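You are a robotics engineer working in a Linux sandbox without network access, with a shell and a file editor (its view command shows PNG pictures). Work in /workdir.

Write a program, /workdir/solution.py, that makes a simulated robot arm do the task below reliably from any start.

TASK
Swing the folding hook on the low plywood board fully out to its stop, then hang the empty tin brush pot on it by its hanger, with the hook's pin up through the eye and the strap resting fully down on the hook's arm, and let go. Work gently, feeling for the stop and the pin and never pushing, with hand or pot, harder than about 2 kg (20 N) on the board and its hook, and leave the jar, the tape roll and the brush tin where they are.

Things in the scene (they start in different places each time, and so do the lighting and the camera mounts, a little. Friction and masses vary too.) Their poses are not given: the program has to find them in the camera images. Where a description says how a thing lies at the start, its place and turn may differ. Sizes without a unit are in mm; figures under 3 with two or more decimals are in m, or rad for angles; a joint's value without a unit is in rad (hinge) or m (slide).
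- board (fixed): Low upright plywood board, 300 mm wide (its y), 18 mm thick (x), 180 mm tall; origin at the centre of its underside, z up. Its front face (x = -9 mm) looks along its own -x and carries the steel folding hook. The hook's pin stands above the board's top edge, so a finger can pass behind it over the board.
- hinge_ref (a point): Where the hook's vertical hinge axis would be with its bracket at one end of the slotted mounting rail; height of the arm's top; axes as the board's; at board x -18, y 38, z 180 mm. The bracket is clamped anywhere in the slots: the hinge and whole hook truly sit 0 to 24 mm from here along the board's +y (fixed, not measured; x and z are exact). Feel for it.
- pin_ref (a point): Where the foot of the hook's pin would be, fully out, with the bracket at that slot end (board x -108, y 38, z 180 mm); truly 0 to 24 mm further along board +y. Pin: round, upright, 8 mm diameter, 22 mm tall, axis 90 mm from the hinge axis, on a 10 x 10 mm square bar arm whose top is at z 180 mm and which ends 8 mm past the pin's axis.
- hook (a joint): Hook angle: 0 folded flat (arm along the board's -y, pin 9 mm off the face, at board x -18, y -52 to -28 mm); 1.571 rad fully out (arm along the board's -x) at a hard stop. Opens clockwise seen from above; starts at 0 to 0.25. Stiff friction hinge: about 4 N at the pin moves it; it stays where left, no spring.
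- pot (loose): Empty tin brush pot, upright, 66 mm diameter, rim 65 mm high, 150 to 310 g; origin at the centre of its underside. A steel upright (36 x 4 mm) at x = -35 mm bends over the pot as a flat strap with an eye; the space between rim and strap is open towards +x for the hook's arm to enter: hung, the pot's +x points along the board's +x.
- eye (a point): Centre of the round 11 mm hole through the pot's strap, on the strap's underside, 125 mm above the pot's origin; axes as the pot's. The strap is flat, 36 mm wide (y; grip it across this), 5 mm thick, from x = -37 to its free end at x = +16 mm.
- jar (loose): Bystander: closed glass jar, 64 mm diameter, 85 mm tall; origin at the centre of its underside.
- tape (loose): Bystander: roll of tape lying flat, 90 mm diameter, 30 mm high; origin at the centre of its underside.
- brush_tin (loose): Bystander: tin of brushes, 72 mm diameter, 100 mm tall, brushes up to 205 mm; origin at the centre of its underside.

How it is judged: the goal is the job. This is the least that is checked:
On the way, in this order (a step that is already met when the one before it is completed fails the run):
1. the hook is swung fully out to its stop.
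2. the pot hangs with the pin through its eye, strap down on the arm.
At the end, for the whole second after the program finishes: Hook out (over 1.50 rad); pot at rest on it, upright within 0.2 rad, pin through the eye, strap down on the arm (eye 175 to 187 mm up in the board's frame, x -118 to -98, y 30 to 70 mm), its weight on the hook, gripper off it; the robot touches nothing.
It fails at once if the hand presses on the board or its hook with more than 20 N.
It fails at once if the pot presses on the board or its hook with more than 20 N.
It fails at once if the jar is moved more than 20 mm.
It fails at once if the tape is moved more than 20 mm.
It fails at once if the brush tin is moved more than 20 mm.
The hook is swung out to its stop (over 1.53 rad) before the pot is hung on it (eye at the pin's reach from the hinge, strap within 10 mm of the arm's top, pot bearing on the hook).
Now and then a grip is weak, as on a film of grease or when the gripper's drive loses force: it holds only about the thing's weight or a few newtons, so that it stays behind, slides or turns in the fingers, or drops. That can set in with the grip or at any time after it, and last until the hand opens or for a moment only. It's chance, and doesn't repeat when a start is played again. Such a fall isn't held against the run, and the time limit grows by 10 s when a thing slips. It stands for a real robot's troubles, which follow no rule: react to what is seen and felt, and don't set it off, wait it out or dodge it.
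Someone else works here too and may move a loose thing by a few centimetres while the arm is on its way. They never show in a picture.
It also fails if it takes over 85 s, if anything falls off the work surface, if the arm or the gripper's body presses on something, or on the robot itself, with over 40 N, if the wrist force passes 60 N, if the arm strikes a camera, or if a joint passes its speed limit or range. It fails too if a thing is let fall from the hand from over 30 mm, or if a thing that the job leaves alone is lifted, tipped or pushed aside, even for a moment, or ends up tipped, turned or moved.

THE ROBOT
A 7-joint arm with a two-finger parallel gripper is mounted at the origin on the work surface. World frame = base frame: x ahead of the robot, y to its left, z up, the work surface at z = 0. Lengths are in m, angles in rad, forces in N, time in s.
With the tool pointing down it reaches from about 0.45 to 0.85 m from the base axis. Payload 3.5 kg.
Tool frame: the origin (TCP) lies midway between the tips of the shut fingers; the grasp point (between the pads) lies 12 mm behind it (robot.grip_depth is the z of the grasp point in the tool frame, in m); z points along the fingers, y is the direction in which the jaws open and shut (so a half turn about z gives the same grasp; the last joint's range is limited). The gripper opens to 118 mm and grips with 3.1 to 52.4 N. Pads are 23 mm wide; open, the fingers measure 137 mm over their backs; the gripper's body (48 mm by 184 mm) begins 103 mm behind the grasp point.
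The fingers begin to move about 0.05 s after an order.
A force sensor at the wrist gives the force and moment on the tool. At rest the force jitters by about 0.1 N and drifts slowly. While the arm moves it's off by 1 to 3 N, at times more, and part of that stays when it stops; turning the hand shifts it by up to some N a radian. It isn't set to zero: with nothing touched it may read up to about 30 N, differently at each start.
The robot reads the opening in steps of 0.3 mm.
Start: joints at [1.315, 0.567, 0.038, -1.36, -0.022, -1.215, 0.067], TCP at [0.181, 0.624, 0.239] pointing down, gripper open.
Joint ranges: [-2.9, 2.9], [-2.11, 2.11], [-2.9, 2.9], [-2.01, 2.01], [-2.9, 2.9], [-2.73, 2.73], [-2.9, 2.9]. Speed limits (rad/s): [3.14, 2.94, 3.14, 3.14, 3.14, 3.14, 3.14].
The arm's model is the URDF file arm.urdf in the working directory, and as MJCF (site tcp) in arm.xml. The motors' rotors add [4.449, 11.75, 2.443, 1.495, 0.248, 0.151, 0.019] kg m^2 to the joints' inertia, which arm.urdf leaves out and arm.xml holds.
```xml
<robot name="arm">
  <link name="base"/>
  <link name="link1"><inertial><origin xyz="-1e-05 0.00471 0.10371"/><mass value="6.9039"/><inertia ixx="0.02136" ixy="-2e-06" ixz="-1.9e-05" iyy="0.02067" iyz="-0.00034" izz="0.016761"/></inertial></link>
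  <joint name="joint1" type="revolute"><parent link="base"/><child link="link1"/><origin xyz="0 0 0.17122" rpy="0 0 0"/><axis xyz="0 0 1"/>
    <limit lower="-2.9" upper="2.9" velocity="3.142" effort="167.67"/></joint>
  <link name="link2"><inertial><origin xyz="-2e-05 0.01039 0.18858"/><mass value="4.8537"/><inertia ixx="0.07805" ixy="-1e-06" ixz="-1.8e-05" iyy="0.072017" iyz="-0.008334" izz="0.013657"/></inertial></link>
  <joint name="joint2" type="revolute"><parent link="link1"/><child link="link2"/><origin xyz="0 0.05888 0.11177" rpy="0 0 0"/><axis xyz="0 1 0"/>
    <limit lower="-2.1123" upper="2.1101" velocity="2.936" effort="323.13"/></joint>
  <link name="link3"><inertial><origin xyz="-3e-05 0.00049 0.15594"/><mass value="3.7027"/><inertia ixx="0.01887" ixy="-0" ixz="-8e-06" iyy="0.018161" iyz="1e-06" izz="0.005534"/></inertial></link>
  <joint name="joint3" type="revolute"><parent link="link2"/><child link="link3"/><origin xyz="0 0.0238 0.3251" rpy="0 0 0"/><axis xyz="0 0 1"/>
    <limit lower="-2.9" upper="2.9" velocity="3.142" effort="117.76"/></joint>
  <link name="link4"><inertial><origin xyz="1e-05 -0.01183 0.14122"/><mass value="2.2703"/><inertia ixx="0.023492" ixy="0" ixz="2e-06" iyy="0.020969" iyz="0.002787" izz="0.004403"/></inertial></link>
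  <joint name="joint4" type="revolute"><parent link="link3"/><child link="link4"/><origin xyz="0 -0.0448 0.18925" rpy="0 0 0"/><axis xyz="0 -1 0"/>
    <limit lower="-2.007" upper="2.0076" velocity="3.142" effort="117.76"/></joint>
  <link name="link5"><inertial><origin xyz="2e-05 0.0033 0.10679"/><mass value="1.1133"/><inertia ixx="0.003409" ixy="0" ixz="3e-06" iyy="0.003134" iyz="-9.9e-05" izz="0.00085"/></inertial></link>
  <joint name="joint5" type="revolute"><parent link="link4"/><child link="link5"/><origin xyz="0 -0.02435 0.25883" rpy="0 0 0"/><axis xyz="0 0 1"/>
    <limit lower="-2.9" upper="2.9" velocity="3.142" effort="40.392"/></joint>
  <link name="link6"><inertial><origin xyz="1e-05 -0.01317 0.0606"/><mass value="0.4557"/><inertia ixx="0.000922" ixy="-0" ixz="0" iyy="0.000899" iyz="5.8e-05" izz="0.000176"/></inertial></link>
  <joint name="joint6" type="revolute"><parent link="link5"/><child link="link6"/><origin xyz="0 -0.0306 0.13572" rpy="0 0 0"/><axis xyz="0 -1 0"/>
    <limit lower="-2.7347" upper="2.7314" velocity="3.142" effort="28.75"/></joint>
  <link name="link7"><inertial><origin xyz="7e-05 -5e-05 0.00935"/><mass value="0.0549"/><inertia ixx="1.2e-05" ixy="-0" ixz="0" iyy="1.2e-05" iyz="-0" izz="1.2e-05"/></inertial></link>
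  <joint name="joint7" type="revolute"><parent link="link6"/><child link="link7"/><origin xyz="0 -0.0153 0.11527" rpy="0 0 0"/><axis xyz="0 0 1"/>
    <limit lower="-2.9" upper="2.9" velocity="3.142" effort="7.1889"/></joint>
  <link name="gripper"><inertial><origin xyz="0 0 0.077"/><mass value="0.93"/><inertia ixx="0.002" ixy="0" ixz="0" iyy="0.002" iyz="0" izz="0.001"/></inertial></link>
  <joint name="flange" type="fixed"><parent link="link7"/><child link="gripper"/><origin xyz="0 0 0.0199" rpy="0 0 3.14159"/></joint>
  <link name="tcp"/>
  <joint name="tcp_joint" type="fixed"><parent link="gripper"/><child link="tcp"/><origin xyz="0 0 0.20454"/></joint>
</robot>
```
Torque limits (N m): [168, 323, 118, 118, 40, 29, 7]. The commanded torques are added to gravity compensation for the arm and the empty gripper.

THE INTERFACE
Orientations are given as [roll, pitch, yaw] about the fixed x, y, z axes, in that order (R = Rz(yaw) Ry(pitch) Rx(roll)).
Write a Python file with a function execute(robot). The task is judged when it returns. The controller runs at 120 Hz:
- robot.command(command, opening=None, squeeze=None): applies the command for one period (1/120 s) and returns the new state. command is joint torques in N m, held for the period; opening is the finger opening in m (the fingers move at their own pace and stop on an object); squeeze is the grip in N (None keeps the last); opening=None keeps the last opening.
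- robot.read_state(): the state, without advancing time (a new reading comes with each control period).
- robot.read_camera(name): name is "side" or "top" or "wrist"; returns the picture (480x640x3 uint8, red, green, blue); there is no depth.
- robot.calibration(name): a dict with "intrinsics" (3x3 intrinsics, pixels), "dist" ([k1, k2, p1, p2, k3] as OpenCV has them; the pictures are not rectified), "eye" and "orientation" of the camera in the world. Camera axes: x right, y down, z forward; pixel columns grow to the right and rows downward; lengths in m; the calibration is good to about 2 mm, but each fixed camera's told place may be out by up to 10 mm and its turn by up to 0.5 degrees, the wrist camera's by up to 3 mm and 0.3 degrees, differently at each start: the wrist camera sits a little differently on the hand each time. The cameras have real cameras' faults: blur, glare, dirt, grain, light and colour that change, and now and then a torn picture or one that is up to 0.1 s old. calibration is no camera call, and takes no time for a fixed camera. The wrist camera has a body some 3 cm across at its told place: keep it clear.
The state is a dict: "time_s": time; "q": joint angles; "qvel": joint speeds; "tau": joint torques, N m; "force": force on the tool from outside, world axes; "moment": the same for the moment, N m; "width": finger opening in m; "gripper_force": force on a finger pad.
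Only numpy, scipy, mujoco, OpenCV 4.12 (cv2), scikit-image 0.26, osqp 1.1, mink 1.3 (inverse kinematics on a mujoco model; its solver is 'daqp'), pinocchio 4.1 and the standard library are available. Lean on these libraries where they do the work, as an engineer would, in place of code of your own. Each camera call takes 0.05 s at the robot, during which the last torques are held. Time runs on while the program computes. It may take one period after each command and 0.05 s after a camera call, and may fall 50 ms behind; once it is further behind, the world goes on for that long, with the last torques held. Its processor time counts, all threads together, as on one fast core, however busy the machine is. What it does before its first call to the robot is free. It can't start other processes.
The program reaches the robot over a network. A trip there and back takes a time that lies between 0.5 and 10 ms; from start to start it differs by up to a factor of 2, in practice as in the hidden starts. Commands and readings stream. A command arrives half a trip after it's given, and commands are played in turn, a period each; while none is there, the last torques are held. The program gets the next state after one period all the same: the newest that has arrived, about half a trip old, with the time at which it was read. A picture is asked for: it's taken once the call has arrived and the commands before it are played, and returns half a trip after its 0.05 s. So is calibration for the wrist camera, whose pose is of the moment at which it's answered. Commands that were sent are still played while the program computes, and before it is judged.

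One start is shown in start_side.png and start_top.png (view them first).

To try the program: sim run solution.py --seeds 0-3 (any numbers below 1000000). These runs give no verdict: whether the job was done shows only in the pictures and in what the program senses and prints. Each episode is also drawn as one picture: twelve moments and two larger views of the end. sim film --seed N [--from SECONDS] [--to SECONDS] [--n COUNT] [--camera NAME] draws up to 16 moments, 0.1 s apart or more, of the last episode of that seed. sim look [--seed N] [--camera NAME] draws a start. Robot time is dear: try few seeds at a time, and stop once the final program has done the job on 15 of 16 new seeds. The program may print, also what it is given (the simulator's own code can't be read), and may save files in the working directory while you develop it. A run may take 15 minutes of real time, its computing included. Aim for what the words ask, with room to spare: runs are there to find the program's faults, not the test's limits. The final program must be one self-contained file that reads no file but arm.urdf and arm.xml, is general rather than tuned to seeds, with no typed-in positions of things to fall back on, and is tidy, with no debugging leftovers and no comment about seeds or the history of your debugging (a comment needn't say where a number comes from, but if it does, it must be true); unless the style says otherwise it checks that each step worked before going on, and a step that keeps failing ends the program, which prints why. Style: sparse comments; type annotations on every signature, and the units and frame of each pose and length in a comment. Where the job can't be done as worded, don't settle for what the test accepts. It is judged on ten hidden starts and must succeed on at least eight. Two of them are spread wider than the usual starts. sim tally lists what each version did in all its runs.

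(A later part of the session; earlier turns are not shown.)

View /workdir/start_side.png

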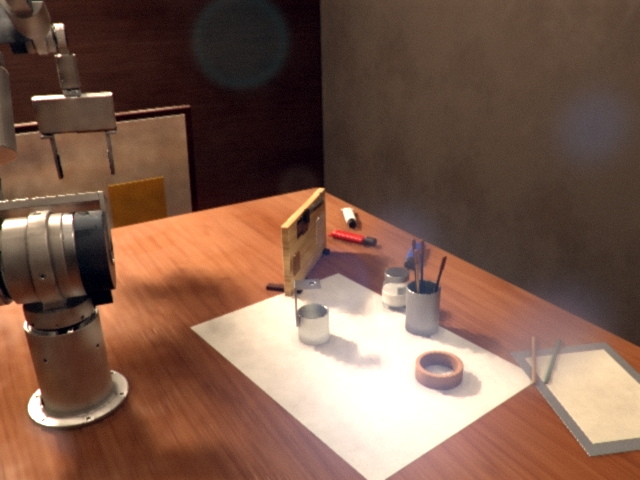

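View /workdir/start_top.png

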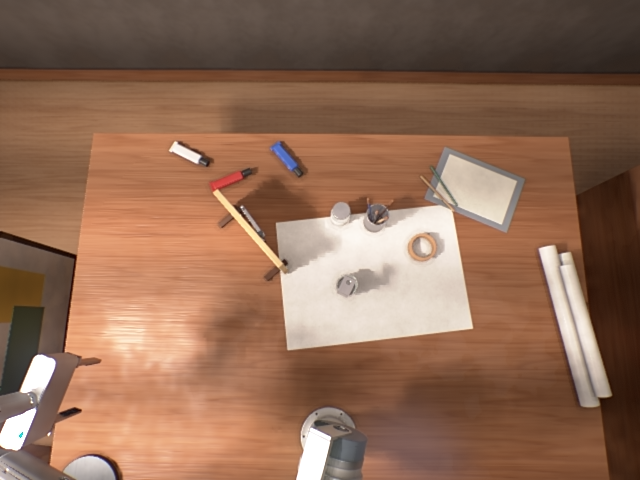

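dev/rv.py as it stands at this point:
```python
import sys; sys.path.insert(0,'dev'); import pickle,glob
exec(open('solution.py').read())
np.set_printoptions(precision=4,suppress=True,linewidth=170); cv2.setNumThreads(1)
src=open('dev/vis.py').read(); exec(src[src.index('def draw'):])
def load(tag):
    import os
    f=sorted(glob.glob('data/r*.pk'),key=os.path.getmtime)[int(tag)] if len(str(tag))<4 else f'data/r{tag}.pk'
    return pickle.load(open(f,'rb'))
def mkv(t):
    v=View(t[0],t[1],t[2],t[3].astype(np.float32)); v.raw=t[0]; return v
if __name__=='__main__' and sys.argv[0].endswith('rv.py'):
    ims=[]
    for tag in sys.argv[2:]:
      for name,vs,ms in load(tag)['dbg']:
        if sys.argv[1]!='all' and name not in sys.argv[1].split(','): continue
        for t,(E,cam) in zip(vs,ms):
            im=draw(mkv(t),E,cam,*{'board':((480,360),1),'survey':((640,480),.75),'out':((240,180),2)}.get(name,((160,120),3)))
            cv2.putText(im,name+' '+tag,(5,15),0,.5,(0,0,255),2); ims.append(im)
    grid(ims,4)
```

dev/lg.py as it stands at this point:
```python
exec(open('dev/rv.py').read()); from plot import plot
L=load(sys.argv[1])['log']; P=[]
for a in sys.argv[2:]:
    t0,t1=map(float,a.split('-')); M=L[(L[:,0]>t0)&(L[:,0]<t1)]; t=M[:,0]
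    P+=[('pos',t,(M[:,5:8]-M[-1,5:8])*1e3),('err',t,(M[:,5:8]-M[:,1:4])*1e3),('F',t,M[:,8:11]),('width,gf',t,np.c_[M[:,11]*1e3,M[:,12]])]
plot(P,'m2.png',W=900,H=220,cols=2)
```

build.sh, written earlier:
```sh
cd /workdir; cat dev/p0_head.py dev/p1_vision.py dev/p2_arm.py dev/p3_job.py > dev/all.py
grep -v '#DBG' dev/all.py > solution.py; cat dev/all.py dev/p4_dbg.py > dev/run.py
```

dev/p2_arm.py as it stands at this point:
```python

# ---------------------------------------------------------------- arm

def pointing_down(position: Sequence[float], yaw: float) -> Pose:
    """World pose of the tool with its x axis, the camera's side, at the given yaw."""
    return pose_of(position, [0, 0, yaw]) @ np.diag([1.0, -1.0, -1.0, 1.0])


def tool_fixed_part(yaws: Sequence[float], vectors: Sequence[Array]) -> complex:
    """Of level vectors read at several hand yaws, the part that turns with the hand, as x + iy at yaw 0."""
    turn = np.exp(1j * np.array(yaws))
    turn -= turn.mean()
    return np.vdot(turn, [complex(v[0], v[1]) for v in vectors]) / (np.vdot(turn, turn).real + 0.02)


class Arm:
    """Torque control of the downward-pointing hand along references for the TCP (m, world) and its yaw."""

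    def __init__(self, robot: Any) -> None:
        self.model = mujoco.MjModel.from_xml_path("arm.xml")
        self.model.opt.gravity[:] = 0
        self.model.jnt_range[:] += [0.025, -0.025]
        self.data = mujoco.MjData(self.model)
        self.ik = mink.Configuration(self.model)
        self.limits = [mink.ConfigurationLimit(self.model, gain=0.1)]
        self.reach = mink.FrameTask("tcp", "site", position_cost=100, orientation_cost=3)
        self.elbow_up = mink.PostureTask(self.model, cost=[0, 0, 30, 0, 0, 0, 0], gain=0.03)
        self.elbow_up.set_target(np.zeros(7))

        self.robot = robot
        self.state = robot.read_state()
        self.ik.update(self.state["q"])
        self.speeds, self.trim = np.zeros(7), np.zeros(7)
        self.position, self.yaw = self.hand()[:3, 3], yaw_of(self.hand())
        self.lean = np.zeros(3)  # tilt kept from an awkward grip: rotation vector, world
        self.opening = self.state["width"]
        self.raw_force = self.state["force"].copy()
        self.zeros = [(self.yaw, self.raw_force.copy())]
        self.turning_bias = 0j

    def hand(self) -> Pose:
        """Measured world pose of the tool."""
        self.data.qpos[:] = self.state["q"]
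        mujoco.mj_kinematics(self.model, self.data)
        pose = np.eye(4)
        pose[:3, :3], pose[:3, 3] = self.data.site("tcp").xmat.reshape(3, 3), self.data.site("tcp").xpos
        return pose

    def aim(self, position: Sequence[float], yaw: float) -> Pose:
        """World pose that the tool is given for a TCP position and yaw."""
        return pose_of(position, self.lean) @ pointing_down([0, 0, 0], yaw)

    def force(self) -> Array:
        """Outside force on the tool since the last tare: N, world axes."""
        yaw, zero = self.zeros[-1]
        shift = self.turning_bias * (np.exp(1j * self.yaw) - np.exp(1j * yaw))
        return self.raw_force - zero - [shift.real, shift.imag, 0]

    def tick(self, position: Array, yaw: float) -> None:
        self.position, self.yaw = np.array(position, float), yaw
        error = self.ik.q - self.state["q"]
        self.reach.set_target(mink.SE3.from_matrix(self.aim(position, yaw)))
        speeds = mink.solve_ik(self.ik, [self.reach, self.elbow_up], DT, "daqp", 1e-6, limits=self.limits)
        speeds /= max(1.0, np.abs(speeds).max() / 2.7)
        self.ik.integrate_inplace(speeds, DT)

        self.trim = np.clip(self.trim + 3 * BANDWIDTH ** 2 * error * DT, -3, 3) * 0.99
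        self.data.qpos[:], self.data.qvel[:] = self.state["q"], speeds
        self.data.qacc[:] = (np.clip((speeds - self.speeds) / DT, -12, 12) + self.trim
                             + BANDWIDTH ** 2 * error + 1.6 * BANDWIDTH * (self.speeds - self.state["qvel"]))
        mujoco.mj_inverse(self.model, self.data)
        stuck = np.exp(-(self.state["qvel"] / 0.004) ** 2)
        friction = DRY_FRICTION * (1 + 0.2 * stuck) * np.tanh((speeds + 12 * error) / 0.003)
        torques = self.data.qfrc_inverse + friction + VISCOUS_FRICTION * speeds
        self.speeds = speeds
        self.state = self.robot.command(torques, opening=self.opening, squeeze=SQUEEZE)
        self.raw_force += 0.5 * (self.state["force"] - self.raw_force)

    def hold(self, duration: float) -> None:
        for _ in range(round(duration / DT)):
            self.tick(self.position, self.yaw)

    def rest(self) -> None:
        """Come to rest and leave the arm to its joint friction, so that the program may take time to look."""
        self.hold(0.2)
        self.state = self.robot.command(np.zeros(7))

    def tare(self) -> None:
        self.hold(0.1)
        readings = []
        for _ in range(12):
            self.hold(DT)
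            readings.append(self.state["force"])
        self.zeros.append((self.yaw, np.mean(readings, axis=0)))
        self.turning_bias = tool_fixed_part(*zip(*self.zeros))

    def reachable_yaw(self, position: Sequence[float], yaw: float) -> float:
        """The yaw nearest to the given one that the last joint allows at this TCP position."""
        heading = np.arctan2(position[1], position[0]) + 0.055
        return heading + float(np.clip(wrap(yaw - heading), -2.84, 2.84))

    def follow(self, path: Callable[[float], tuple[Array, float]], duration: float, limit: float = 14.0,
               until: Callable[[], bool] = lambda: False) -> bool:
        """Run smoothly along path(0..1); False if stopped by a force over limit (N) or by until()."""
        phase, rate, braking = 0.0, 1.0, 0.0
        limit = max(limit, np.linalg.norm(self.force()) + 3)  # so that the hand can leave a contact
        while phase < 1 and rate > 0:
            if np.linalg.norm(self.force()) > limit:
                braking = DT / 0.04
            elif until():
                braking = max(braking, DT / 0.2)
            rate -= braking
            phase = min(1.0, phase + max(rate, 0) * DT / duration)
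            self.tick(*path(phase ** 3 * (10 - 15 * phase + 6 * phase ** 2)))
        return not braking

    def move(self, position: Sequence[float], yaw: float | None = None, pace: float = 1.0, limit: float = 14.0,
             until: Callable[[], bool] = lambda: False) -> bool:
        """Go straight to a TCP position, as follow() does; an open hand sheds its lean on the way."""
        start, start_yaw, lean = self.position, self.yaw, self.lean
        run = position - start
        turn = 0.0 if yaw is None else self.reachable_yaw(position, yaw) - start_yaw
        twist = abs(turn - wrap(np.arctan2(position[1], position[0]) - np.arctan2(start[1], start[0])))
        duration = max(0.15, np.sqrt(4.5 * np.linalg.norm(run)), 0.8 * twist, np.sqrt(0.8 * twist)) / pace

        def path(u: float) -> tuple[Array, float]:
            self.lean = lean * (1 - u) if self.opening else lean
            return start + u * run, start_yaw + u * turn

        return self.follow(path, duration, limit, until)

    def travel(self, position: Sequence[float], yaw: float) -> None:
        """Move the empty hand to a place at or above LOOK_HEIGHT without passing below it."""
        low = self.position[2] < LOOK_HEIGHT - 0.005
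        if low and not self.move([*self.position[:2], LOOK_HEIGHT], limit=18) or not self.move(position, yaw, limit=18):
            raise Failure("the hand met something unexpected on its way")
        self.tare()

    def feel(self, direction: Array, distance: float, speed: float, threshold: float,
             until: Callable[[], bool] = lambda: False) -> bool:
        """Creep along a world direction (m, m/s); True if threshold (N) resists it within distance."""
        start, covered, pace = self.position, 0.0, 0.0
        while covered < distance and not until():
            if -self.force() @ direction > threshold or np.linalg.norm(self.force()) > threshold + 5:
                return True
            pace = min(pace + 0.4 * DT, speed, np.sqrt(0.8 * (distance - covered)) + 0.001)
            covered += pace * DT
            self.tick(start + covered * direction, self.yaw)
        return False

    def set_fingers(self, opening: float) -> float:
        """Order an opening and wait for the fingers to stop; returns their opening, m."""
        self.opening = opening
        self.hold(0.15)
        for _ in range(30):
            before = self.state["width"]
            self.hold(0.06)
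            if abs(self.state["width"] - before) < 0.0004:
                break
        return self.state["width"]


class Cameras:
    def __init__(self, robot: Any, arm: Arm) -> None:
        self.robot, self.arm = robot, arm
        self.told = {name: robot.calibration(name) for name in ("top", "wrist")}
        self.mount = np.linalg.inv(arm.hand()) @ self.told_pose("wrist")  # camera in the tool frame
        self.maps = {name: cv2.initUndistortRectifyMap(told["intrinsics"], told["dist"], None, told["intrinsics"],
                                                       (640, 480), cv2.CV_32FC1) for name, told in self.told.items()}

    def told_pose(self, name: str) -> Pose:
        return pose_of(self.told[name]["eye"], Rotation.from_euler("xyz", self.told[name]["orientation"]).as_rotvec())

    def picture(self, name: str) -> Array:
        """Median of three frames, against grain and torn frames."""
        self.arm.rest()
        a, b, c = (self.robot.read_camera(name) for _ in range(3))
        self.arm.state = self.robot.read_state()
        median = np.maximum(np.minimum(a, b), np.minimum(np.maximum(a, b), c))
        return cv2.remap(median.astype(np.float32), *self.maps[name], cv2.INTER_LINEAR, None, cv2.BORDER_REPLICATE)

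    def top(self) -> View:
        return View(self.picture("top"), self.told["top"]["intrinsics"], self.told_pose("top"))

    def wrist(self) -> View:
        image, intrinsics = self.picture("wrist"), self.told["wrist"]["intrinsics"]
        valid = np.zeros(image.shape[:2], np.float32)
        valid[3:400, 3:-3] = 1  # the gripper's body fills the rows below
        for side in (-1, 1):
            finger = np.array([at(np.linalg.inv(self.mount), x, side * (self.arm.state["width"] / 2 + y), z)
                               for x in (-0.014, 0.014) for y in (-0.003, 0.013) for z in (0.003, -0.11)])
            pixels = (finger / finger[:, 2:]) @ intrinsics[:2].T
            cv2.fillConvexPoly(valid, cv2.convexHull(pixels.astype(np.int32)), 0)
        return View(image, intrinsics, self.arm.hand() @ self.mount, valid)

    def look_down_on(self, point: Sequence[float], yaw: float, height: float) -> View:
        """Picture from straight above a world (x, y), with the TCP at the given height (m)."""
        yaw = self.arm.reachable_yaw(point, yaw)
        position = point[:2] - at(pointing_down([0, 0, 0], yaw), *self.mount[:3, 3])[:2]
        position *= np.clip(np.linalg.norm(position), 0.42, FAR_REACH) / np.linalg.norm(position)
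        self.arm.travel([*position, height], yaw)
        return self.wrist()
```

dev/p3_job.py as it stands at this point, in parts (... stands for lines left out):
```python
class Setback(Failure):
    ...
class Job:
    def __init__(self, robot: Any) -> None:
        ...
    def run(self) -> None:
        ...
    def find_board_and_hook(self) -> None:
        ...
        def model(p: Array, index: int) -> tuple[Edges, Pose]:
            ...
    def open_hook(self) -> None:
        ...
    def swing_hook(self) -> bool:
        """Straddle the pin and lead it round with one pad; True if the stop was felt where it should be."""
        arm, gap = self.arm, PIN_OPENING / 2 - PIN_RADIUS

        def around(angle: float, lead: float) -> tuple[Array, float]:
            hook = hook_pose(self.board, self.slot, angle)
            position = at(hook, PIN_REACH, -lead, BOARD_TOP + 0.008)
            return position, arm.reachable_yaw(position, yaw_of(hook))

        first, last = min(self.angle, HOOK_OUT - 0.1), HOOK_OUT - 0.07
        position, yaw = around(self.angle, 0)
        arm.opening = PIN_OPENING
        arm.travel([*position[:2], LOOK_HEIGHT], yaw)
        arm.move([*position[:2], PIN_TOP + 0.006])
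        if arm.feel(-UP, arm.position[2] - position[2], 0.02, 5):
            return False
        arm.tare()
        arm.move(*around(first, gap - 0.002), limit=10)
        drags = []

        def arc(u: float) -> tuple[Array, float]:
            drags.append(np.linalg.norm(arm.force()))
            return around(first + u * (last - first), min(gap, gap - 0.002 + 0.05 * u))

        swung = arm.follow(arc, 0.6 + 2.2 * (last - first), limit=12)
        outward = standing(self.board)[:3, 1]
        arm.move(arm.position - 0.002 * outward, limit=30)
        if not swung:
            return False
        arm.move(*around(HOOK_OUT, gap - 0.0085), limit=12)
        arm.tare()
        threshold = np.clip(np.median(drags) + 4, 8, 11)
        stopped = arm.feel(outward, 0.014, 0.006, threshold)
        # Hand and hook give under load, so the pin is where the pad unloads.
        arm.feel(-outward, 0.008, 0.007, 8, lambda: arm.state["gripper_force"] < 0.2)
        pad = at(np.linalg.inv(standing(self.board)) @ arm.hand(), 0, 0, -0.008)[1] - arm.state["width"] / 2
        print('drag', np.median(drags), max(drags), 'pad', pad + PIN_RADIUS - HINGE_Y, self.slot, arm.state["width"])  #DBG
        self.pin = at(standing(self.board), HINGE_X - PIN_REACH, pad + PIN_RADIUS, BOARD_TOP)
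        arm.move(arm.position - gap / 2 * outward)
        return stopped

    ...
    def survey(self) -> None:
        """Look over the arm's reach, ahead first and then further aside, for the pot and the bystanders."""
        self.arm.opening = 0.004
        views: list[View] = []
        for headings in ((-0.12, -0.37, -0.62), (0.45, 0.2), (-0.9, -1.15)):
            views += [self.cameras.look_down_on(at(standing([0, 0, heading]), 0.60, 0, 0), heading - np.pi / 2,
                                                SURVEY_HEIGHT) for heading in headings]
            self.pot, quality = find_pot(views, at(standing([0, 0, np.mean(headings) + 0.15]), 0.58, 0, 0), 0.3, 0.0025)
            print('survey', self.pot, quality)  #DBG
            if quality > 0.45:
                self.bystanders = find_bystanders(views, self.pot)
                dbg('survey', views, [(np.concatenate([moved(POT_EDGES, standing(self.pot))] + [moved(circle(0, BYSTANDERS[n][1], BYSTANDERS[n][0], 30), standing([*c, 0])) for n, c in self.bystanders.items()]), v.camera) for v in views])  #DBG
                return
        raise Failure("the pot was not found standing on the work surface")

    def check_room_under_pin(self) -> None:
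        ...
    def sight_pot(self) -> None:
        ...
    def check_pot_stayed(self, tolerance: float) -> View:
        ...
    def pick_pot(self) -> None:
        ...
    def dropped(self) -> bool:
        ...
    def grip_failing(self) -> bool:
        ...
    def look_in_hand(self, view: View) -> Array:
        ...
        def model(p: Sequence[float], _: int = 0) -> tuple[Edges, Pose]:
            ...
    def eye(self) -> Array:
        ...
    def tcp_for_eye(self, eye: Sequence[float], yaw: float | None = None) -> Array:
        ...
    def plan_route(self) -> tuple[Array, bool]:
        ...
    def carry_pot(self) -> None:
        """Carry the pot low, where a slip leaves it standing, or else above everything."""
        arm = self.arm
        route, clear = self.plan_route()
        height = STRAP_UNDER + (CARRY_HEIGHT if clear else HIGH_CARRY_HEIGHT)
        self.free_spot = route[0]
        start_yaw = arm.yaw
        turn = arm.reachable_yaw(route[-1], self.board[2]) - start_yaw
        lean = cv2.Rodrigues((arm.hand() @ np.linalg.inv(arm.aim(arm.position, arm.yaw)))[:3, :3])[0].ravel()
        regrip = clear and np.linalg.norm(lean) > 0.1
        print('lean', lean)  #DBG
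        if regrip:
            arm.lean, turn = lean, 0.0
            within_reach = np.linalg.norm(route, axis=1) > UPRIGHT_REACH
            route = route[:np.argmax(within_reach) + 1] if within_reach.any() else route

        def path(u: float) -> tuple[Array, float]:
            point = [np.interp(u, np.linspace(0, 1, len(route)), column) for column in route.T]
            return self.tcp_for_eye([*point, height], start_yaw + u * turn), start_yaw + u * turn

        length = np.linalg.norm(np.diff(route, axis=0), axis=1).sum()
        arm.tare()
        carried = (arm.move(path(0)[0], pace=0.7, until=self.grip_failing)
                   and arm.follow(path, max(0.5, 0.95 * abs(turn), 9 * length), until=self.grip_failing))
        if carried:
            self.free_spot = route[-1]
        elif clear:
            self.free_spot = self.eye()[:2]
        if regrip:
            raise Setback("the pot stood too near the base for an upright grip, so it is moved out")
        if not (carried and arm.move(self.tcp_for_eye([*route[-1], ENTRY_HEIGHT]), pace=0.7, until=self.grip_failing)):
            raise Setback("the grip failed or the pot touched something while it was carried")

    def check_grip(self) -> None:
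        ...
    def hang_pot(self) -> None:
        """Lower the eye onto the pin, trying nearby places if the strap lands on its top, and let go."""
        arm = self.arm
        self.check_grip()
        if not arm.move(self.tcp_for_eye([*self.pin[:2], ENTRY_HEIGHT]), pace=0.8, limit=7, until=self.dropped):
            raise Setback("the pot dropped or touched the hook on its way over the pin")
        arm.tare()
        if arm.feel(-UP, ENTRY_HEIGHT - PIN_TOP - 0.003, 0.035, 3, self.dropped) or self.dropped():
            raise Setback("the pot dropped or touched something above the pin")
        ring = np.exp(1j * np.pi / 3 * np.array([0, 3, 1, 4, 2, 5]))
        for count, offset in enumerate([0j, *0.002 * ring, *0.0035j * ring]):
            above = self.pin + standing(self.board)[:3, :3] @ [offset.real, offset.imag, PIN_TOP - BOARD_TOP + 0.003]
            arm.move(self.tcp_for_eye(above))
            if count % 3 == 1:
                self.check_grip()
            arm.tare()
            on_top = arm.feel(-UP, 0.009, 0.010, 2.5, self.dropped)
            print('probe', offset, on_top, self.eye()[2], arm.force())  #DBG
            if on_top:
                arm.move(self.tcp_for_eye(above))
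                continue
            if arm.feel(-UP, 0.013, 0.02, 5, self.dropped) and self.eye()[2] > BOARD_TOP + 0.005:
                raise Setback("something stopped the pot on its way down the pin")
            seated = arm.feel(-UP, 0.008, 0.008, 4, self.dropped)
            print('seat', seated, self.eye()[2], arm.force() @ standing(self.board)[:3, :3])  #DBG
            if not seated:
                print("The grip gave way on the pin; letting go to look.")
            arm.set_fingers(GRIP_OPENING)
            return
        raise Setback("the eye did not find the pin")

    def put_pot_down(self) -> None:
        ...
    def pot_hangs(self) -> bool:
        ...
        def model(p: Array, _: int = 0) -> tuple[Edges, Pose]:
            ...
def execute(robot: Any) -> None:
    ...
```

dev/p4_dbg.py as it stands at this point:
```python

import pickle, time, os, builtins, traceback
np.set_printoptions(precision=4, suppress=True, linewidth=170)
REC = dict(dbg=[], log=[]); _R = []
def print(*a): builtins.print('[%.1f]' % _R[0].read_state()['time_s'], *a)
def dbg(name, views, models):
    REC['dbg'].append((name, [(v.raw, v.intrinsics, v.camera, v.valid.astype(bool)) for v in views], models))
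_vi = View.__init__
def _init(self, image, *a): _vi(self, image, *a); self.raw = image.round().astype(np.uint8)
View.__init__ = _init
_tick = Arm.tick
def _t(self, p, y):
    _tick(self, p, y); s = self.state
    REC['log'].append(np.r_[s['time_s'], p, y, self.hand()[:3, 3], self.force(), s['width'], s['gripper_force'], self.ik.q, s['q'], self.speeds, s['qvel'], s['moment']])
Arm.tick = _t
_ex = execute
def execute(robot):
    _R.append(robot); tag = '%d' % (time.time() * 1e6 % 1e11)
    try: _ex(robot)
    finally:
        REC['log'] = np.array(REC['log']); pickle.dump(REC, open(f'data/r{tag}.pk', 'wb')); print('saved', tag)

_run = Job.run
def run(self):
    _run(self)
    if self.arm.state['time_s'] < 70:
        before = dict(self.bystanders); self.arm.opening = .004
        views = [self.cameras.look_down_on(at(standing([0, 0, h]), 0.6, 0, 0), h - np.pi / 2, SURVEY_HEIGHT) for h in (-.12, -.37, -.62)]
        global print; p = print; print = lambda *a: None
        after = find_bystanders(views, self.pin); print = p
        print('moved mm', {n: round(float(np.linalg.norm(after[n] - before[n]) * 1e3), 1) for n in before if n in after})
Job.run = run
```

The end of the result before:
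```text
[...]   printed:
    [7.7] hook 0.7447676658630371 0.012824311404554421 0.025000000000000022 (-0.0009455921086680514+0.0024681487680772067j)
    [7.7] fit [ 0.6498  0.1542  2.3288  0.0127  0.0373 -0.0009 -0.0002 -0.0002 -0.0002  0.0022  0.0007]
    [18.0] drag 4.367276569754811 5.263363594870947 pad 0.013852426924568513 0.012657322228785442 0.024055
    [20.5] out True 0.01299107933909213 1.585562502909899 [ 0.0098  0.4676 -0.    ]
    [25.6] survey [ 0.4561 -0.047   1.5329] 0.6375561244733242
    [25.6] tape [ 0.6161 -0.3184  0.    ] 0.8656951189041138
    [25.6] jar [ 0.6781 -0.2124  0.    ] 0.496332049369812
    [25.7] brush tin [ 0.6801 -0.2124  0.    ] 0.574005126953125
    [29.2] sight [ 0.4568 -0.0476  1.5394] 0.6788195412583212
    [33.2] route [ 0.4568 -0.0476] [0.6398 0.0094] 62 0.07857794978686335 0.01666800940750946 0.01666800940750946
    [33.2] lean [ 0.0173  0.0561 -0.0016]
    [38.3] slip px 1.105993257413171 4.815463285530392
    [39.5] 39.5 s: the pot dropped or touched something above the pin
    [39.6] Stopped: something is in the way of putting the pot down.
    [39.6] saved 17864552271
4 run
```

```bash
cd /workdir; python dev/rv.py survey 17864557954 17864676812 17864553708 17864552271; python dev/lg.py 17864557954 32-33.2; cp m2.png m3.png; python dev/lg.py 17864552271 39.2-39.7; python -c "
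import cv2,numpy as np; cv2.imwrite('m2.png',np.vstack([cv2.imread('m3.png'),cv2.imread('m2.png')]))"
```

View /workdir/m.png

View /workdir/m2.png

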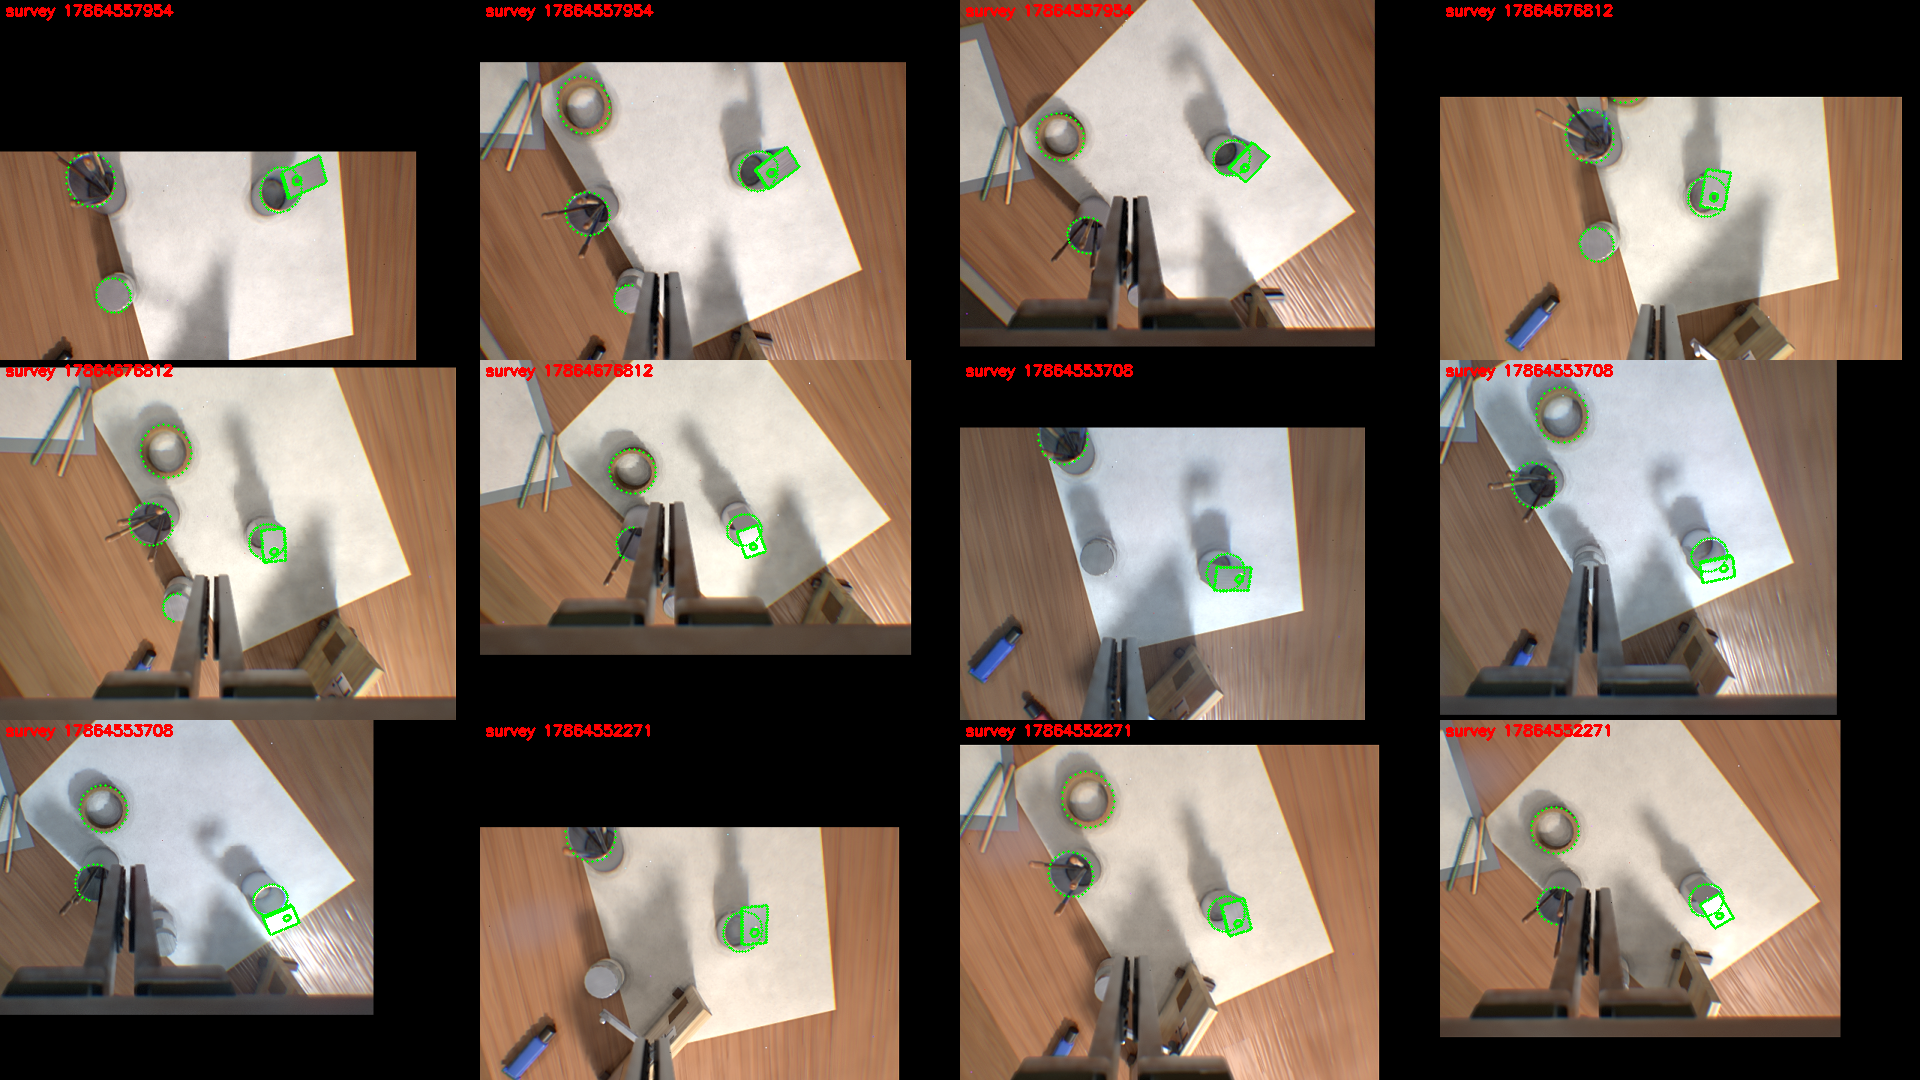

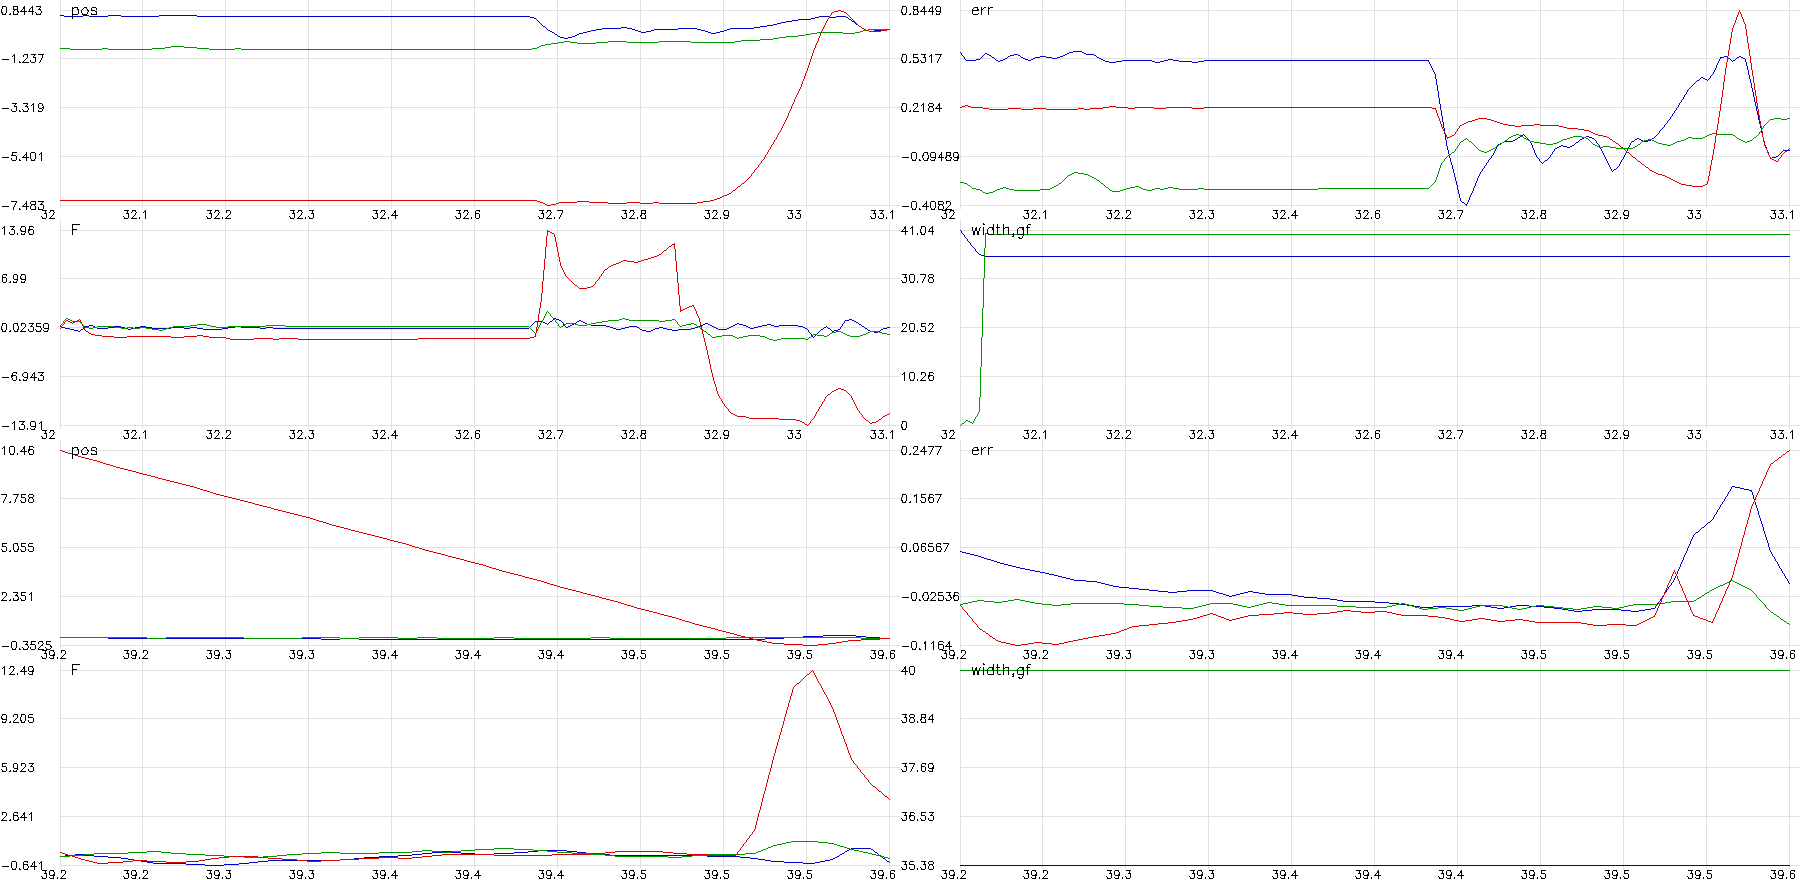

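```bash
cd /workdir; python - <<'E'
exec(open('dev/ed.py').read())
a=open('dev/p2_arm.py').read()
a=rep(a,"        limit = max(limit, np.linalg.norm(self.force()) + 3)  # so that the hand can leave a contact\n","")
a=rep(a,"            if np.linalg.norm(self.force()) > limit:\n",'''            load = np.linalg.norm(self.force())
            if phase * duration < 0.07:
                limit = max(limit, load + 3)  # so that the hand can leave a contact
            if load > limit:
''')
a=rep(a,"    def reachable_yaw(",'''    def keep_lean(self, least: float) -> bool:
        """Too near the base the hand has to lean; if by more than least (rad), keep that lean."""
        pose = self.ik.get_transform_frame_to_world("tcp", "site").as_matrix()
        lean = Rotation.from_matrix(pose[:3, :3] @ pointing_down(self.position, self.yaw)[:3, :3].T).as_rotvec()
        if np.linalg.norm(lean) <= least:
            return False
        self.position, self.lean = pose[:3, 3], lean
        return True

    def reachable_yaw(''')
open('dev/p2_arm.py','w').write(a)
j=open('dev/p3_job.py').read()
j=between(j,"        lean = cv2.Rodrigues","            within_reach =",'''        regrip = clear and arm.keep_lean(0.1)
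        if regrip:
            turn = 0.0
''')
j=rep(j,'''        arm.tare()
        carried = (arm.move(path(0)[0], pace=0.7, until=self.grip_failing)
                   and arm.follow(path, max(0.5, 0.95 * abs(turn), 9 * length), until=self.grip_failing))
''','''        carried = (arm.move(path(0)[0], pace=0.7, until=self.grip_failing)
                   and arm.follow(path, max(0.5, 0.95 * abs(turn), 9 * length), until=self.grip_failing))
''')
j=rep(j,"        if regrip:\n            raise","        if carried and regrip:\n            raise")
j=rep(j,"        self.check_grip()\n        if not arm.move","        self.check_grip()\n        arm.tare()\n        if not arm.move")
j=rep(j,"((-0.12, -0.37, -0.62), (0.45, 0.2), (-0.9, -1.15))","((0.13, -0.12, -0.37, -0.62), (-0.87, -1.12), (0.63, 0.38))")
j=rep(j,"np.mean(headings) + 0.15]), 0.58, 0, 0), 0.3,","np.mean(headings) + 0.1]), 0.58, 0, 0), 0.3,")
open('dev/p3_job.py','w').write(j)
d=open('dev/p4_dbg.py').read()
d=rep(d,"for h in (-.12, -.37, -.62)","for h in (.13, -.12, -.37, -.62)")
d=rep(d,"< 70:","< 68:")
open('dev/p4_dbg.py','w').write(d)
E
cat > dev/p5_inj.py <<'E'

class Slip:
    def __init__(s, r): s.r = r; s.t0 = None; s.job = None; s.armed = None
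    def __getattr__(s, n): return getattr(s.r, n)
    def command(s, tau, opening=None, squeeze=None):
        t = s.r.read_state()['time_s']
        if s.t0 is None and s.job is not None and opening == 0 and s.job.arm.state['gripper_force'] > 20 and WHEN(s.job):
            s.t0 = t; print('INJECT', s.job.eye())
        on = s.t0 is not None and t < s.t0 + LEN
        st = s.r.command(tau, opening=(0.0366 if on and opening == 0 else opening), squeeze=squeeze)
        if s.t0 is not None and t < s.t0 + LEN + .2: st = dict(st, gripper_force=40.)
        return st
_ji = Job.__init__
def _jinit(self, robot):
    r = Slip(robot); _ji(self, r); r.job = self
Job.__init__ = _jinit
D = lambda j: np.linalg.norm((j.eye() - j.pin)[:2])
E
sh dev/build.sh
mk(){ cat dev/run.py dev/p5_inj.py > dev/$1.py; echo "WHEN = lambda j: $2; LEN = $3" >> dev/$1.py; }
mk ia "j.eye()[2] > .15 and D(j) < .13" 0.3
mk ib "j.eye()[2] > .215" 0.3
mk ic "j.eye()[2] > .15" 0.04
(sim run dev/run.py --seeds 3,10 > o0.txt; sim run dev/ia.py --seeds 1 > oa.txt;  sim run dev/ib.py --seeds 6 > ob.txt; sim run dev/ic.py --seeds 12 > oc.txt); cat o0.txt oa.txt ob.txt oc.txt | grep -vE "\] (top|near|board|fit|hook|drag|out|tape) "
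```

```text
seed 3: ran (63.53 s, 4.02 s of it while the program computed)
  peaks (forces smoothed over 0.04 s; joint_speed as a share of its limit): {'wrist_N': 8.66, 'joint_speed': 0.77}; upsets: ['pot was moved 25 mm at 27.9 s']
  printed:
    [26.6] survey [ 0.4194 -0.1461  0.2836] 0.7391361794203704
    [26.8] jar [ 0.7098 -0.0118  0.    ] 0.8084034323692322
    [26.8] brush tin [ 0.7098 -0.1858  0.    ] 0.6719954013824463
    [29.5] sight [ 0.407  -0.1249  0.2805] 0.8104594509246588
    [30.4] sight [ 0.4069 -0.1248  0.2919] 0.8170415168836969
    [34.2] inhand [-1.0795  0.0668  0.1659 35.2121] 0.6068230950497319 0.035375 39.999333478677244
    [34.2] route [ 0.4069 -0.1248] [0.6499 0.1452] 116 0.220913662628504 0.018071714019902624 0.018071714019902624
    [35.6] 35.6 s: the pot stood too near the base for an upright grip, so it is moved out
    [39.7] sight [ 0.4878 -0.1083  0.2781] 0.7788827554756298
    [43.5] inhand [-0.3914  0.2708  0.4195 10.4722] 0.827012380459491 0.035375 39.50924813747406
    [43.5] route [ 0.4878 -0.1083] [0.6408 0.1497] 87 0.147057769778614 0.018018123760865916 0.018018123760865916
    [48.1] inhand [-0.4414 -0.4459 -0.0908 49.4706] 0.822403063962659 0.035375 39.50922578573227
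    [48.1] slip px 1.744460581875922 3.6175628995134144
    [51.0] probe 0j False 0.1958552644828887 [-0.0899  0.1966 -0.1371]
    [52.3] seat True 0.17873421078521362 [-0.3203  0.0213  4.0352]
    [54.0] hangs [  -0.0612    0.1543   -0.3088 2549.9349   -0.6815  -13.855 ] 0.6490905336409546
    [62.2] moved mm {'tape': 0.1, 'jar': 0.1, 'brush tin': 0.1}
    [62.2] The pot hangs on the hook.
    [62.2] saved 18098880443
seed 10: ran (28.3 s, 2.86 s of it while the program computed)
  peaks (forces smoothed over 0.04 s; joint_speed as a share of its limit): {'wrist_N': 9.27, 'joint_speed': 0.77}
  printed:
    [26.9] survey [ 0.456  -0.047   1.5354] 0.6454672197591518
    [26.9] jar [0.7059 0.0081 0.    ] 0.805670440196991
    [27.0] brush tin [ 0.6799 -0.2139  0.    ] 0.5797927379608154
    [27.0] Stopped: the jar stands where the pot has to hang, 37 mm from the pin's axis, and must not be moved.
    [27.0] saved 18099113091
seed 3 drawn, picture: /workdir/pics/film_28_3.png
seed 10 drawn, picture: /workdir/pics/film_28_10.png
2 run
seed 1: ran (61.48 s, 3.68 s of it while the program computed)
  peaks (forces smoothed over 0.04 s; joint_speed as a share of its limit): {'wrist_N': 9.7, 'joint_speed': 0.77}
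  printed:
    [26.8] survey [ 0.5348 -0.1948  5.4937] 0.7500589973625094
    [26.9] jar [ 0.7158 -0.0118  0.    ] 0.7995529770851135
    [26.9] brush tin [ 0.7018 -0.1758  0.    ] 0.5627316236495972
    [28.6] sight [ 0.5342 -0.1952  5.5019] 0.7804705921435205
    [32.5] inhand [-0.9233 -0.1982 -0.3961 45.8357] 0.8193777969026776 0.035375 39.99619334936142
    [32.5] route [ 0.5342 -0.1952] [0.6242 0.0538] 84 0.08069965693072517 0.01773768480693537 0.01773768480693537
    [35.1] INJECT [ 0.5917 -0.013   0.1598]
    [35.7] 35.7 s: the grip failed or the pot touched something while it was carried
    [38.2] sight [0.601  0.0043 1.9017] 0.7734841192174097
    [39.5] sight [0.601  0.0043 1.9024] 0.7882271660548464
    [43.4] inhand [-0.7314 -0.0103 -0.0825 40.1583] 0.7644134171699204 0.035375 39.99849021434784
    [43.4] route [0.601  0.0043] [0.607  0.0613] 20 0.05089150729063609 0.017924560995122678 0.017924560995122678
    [45.9] inhand [ 0.5626 -0.2595  2.7362 20.0507] 0.690417419189458 0.035375 39.99949336051941
    [45.9] slip px 0.42865290085915664 2.9616834974655446
    [48.8] probe 0j False 0.19583252932680456 [-0.1023  0.1593 -0.1517]
    [50.1] seat True 0.17882831963218532 [-0.3106  0.5755  4.0198]
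    [51.8] hangs [   0.6618    0.3718   -0.6515 2714.4577    4.692    12.8063] 0.7059322038062071
    [60.2] moved mm {'tape': 0.1, 'jar': 0.1, 'brush tin': 2.8}
    [60.2] The pot hangs on the hook.
    [60.2] saved 18269164277
seed 1 drawn, picture: /workdir/pics/film_29_1.png
1 run
seed 6: ran (62.43 s, 3.3 s of it while the program computed)
  peaks (forces smoothed over 0.04 s; joint_speed as a share of its limit): {'wrist_N': 8.34, 'joint_speed': 0.77}
  printed:
    [26.1] survey [ 0.4945 -0.1306  0.4474] 0.6433981063577725
    [26.2] jar [0.7258 0.0041 0.    ] 0.7694815993309021
    [26.2] brush tin [ 0.6938 -0.1179  0.    ] 0.5489135980606079
    [28.9] sight [ 0.4953 -0.1308  0.4429] 0.5758480548923891
    [32.8] inhand [-0.9854 -0.2981  0.2314 45.143 ] 0.7523351855938086 0.035375 39.9984535574913
    [32.8] route [ 0.4953 -0.1308] [0.5763 0.1722] 102 0.11100765086140232 0.018040833505234707 0.018040833505234707
    [36.8] INJECT [0.5762 0.1721 0.2158]
    [37.4] inhand [  -0.3242    0.142    -9.2501 -210.8288] 0.14585580330105083 0.002264 0.0
    [37.5] slip px 7.363868259046021 25.09809108729121
    [37.5] 37.4 s: the pot has slipped in the fingers
    [39.6] sight [0.5774 0.1701 2.2935] 0.7224100367278258
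    [45.0] inhand [ 0.2615 -0.3062  3.1171 20.9357] 0.7582709507009842 0.035375 39.99656707048416
    [45.0] route [0.5774 0.1701] [0.5774 0.1731] 2 0.019499242991446133 0.016744274393791614 0.016744274393791614
    [47.3] inhand [ 0.0928  0.0291  2.4295 11.1604] 0.7674581863647185 0.035375 39.99730467796326
    [47.3] slip px 0.7486565979541318 0.9932408314586388
    [50.2] probe 0j False 0.19587579252737441 [-0.3298  0.2036  0.0522]
    [51.5] seat True 0.17887538509645434 [-0.376   0.2434  4.3093]
    [53.1] hangs [   0.2907    0.2066    1.9511 2438.0275    5.7915    8.6472] 0.7108526614117799
    [61.1] moved mm {'tape': 0.0, 'jar': 0.0, 'brush tin': 0.0}
    [61.1] The pot hangs on the hook.
    [61.1] saved 18434620082
seed 6 drawn, picture: /workdir/pics/film_30_6.png
1 run
seed 12: ran (54.77 s, 3.37 s of it while the program computed)
  peaks (forces smoothed over 0.04 s; joint_speed as a share of its limit): {'wrist_N': 8.59, 'joint_speed': 0.75}
  printed:
    [26.8] survey [ 0.597 -0.204  0.688] 0.6210786511927406
    [26.9] jar [0.6619 0.0002 0.    ] 0.679463267326355
    [26.9] brush tin [ 0.6879 -0.1578  0.    ] 0.5403292775154114
    [29.9] sight [ 0.5965 -0.2043  0.6854] 0.6606244686743786
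    [33.8] inhand [ 0.2467  0.4679  3.0008 13.9654] 0.7733000431714836 0.035375 39.985264241695404
    [33.9] route [ 0.5965 -0.2043] [0.6355 0.1797] 135 0.014535447389413043 0.014535447389413043 0.01810766379905683
    [34.2] INJECT [ 0.5962 -0.2043  0.1501]
    [39.7] inhand [-0.5844  0.1501  0.272   5.2024] 0.8144134537597766 0.035375 39.99671906232834
    [39.8] slip px 1.1257102704105197 0.6479447170524387
    [42.7] probe 0j False 0.19587336229423474 [-0.1352 -0.1758  0.1055]
    [43.8] seat True 0.17986351316800198 [-0.9329  0.1793  4.2243]
    [45.5] hangs [   0.4102   -0.4662    0.7573 2337.89      0.5375   -4.8405] 0.6823925059564365
    [53.5] moved mm {'tape': 0.1, 'jar': 2.9, 'brush tin': 0.1}
    [53.5] The pot hangs on the hook.
    [53.5] saved 18641754670
seed 12 drawn, picture: /workdir/pics/film_31_12.png
1 run
```

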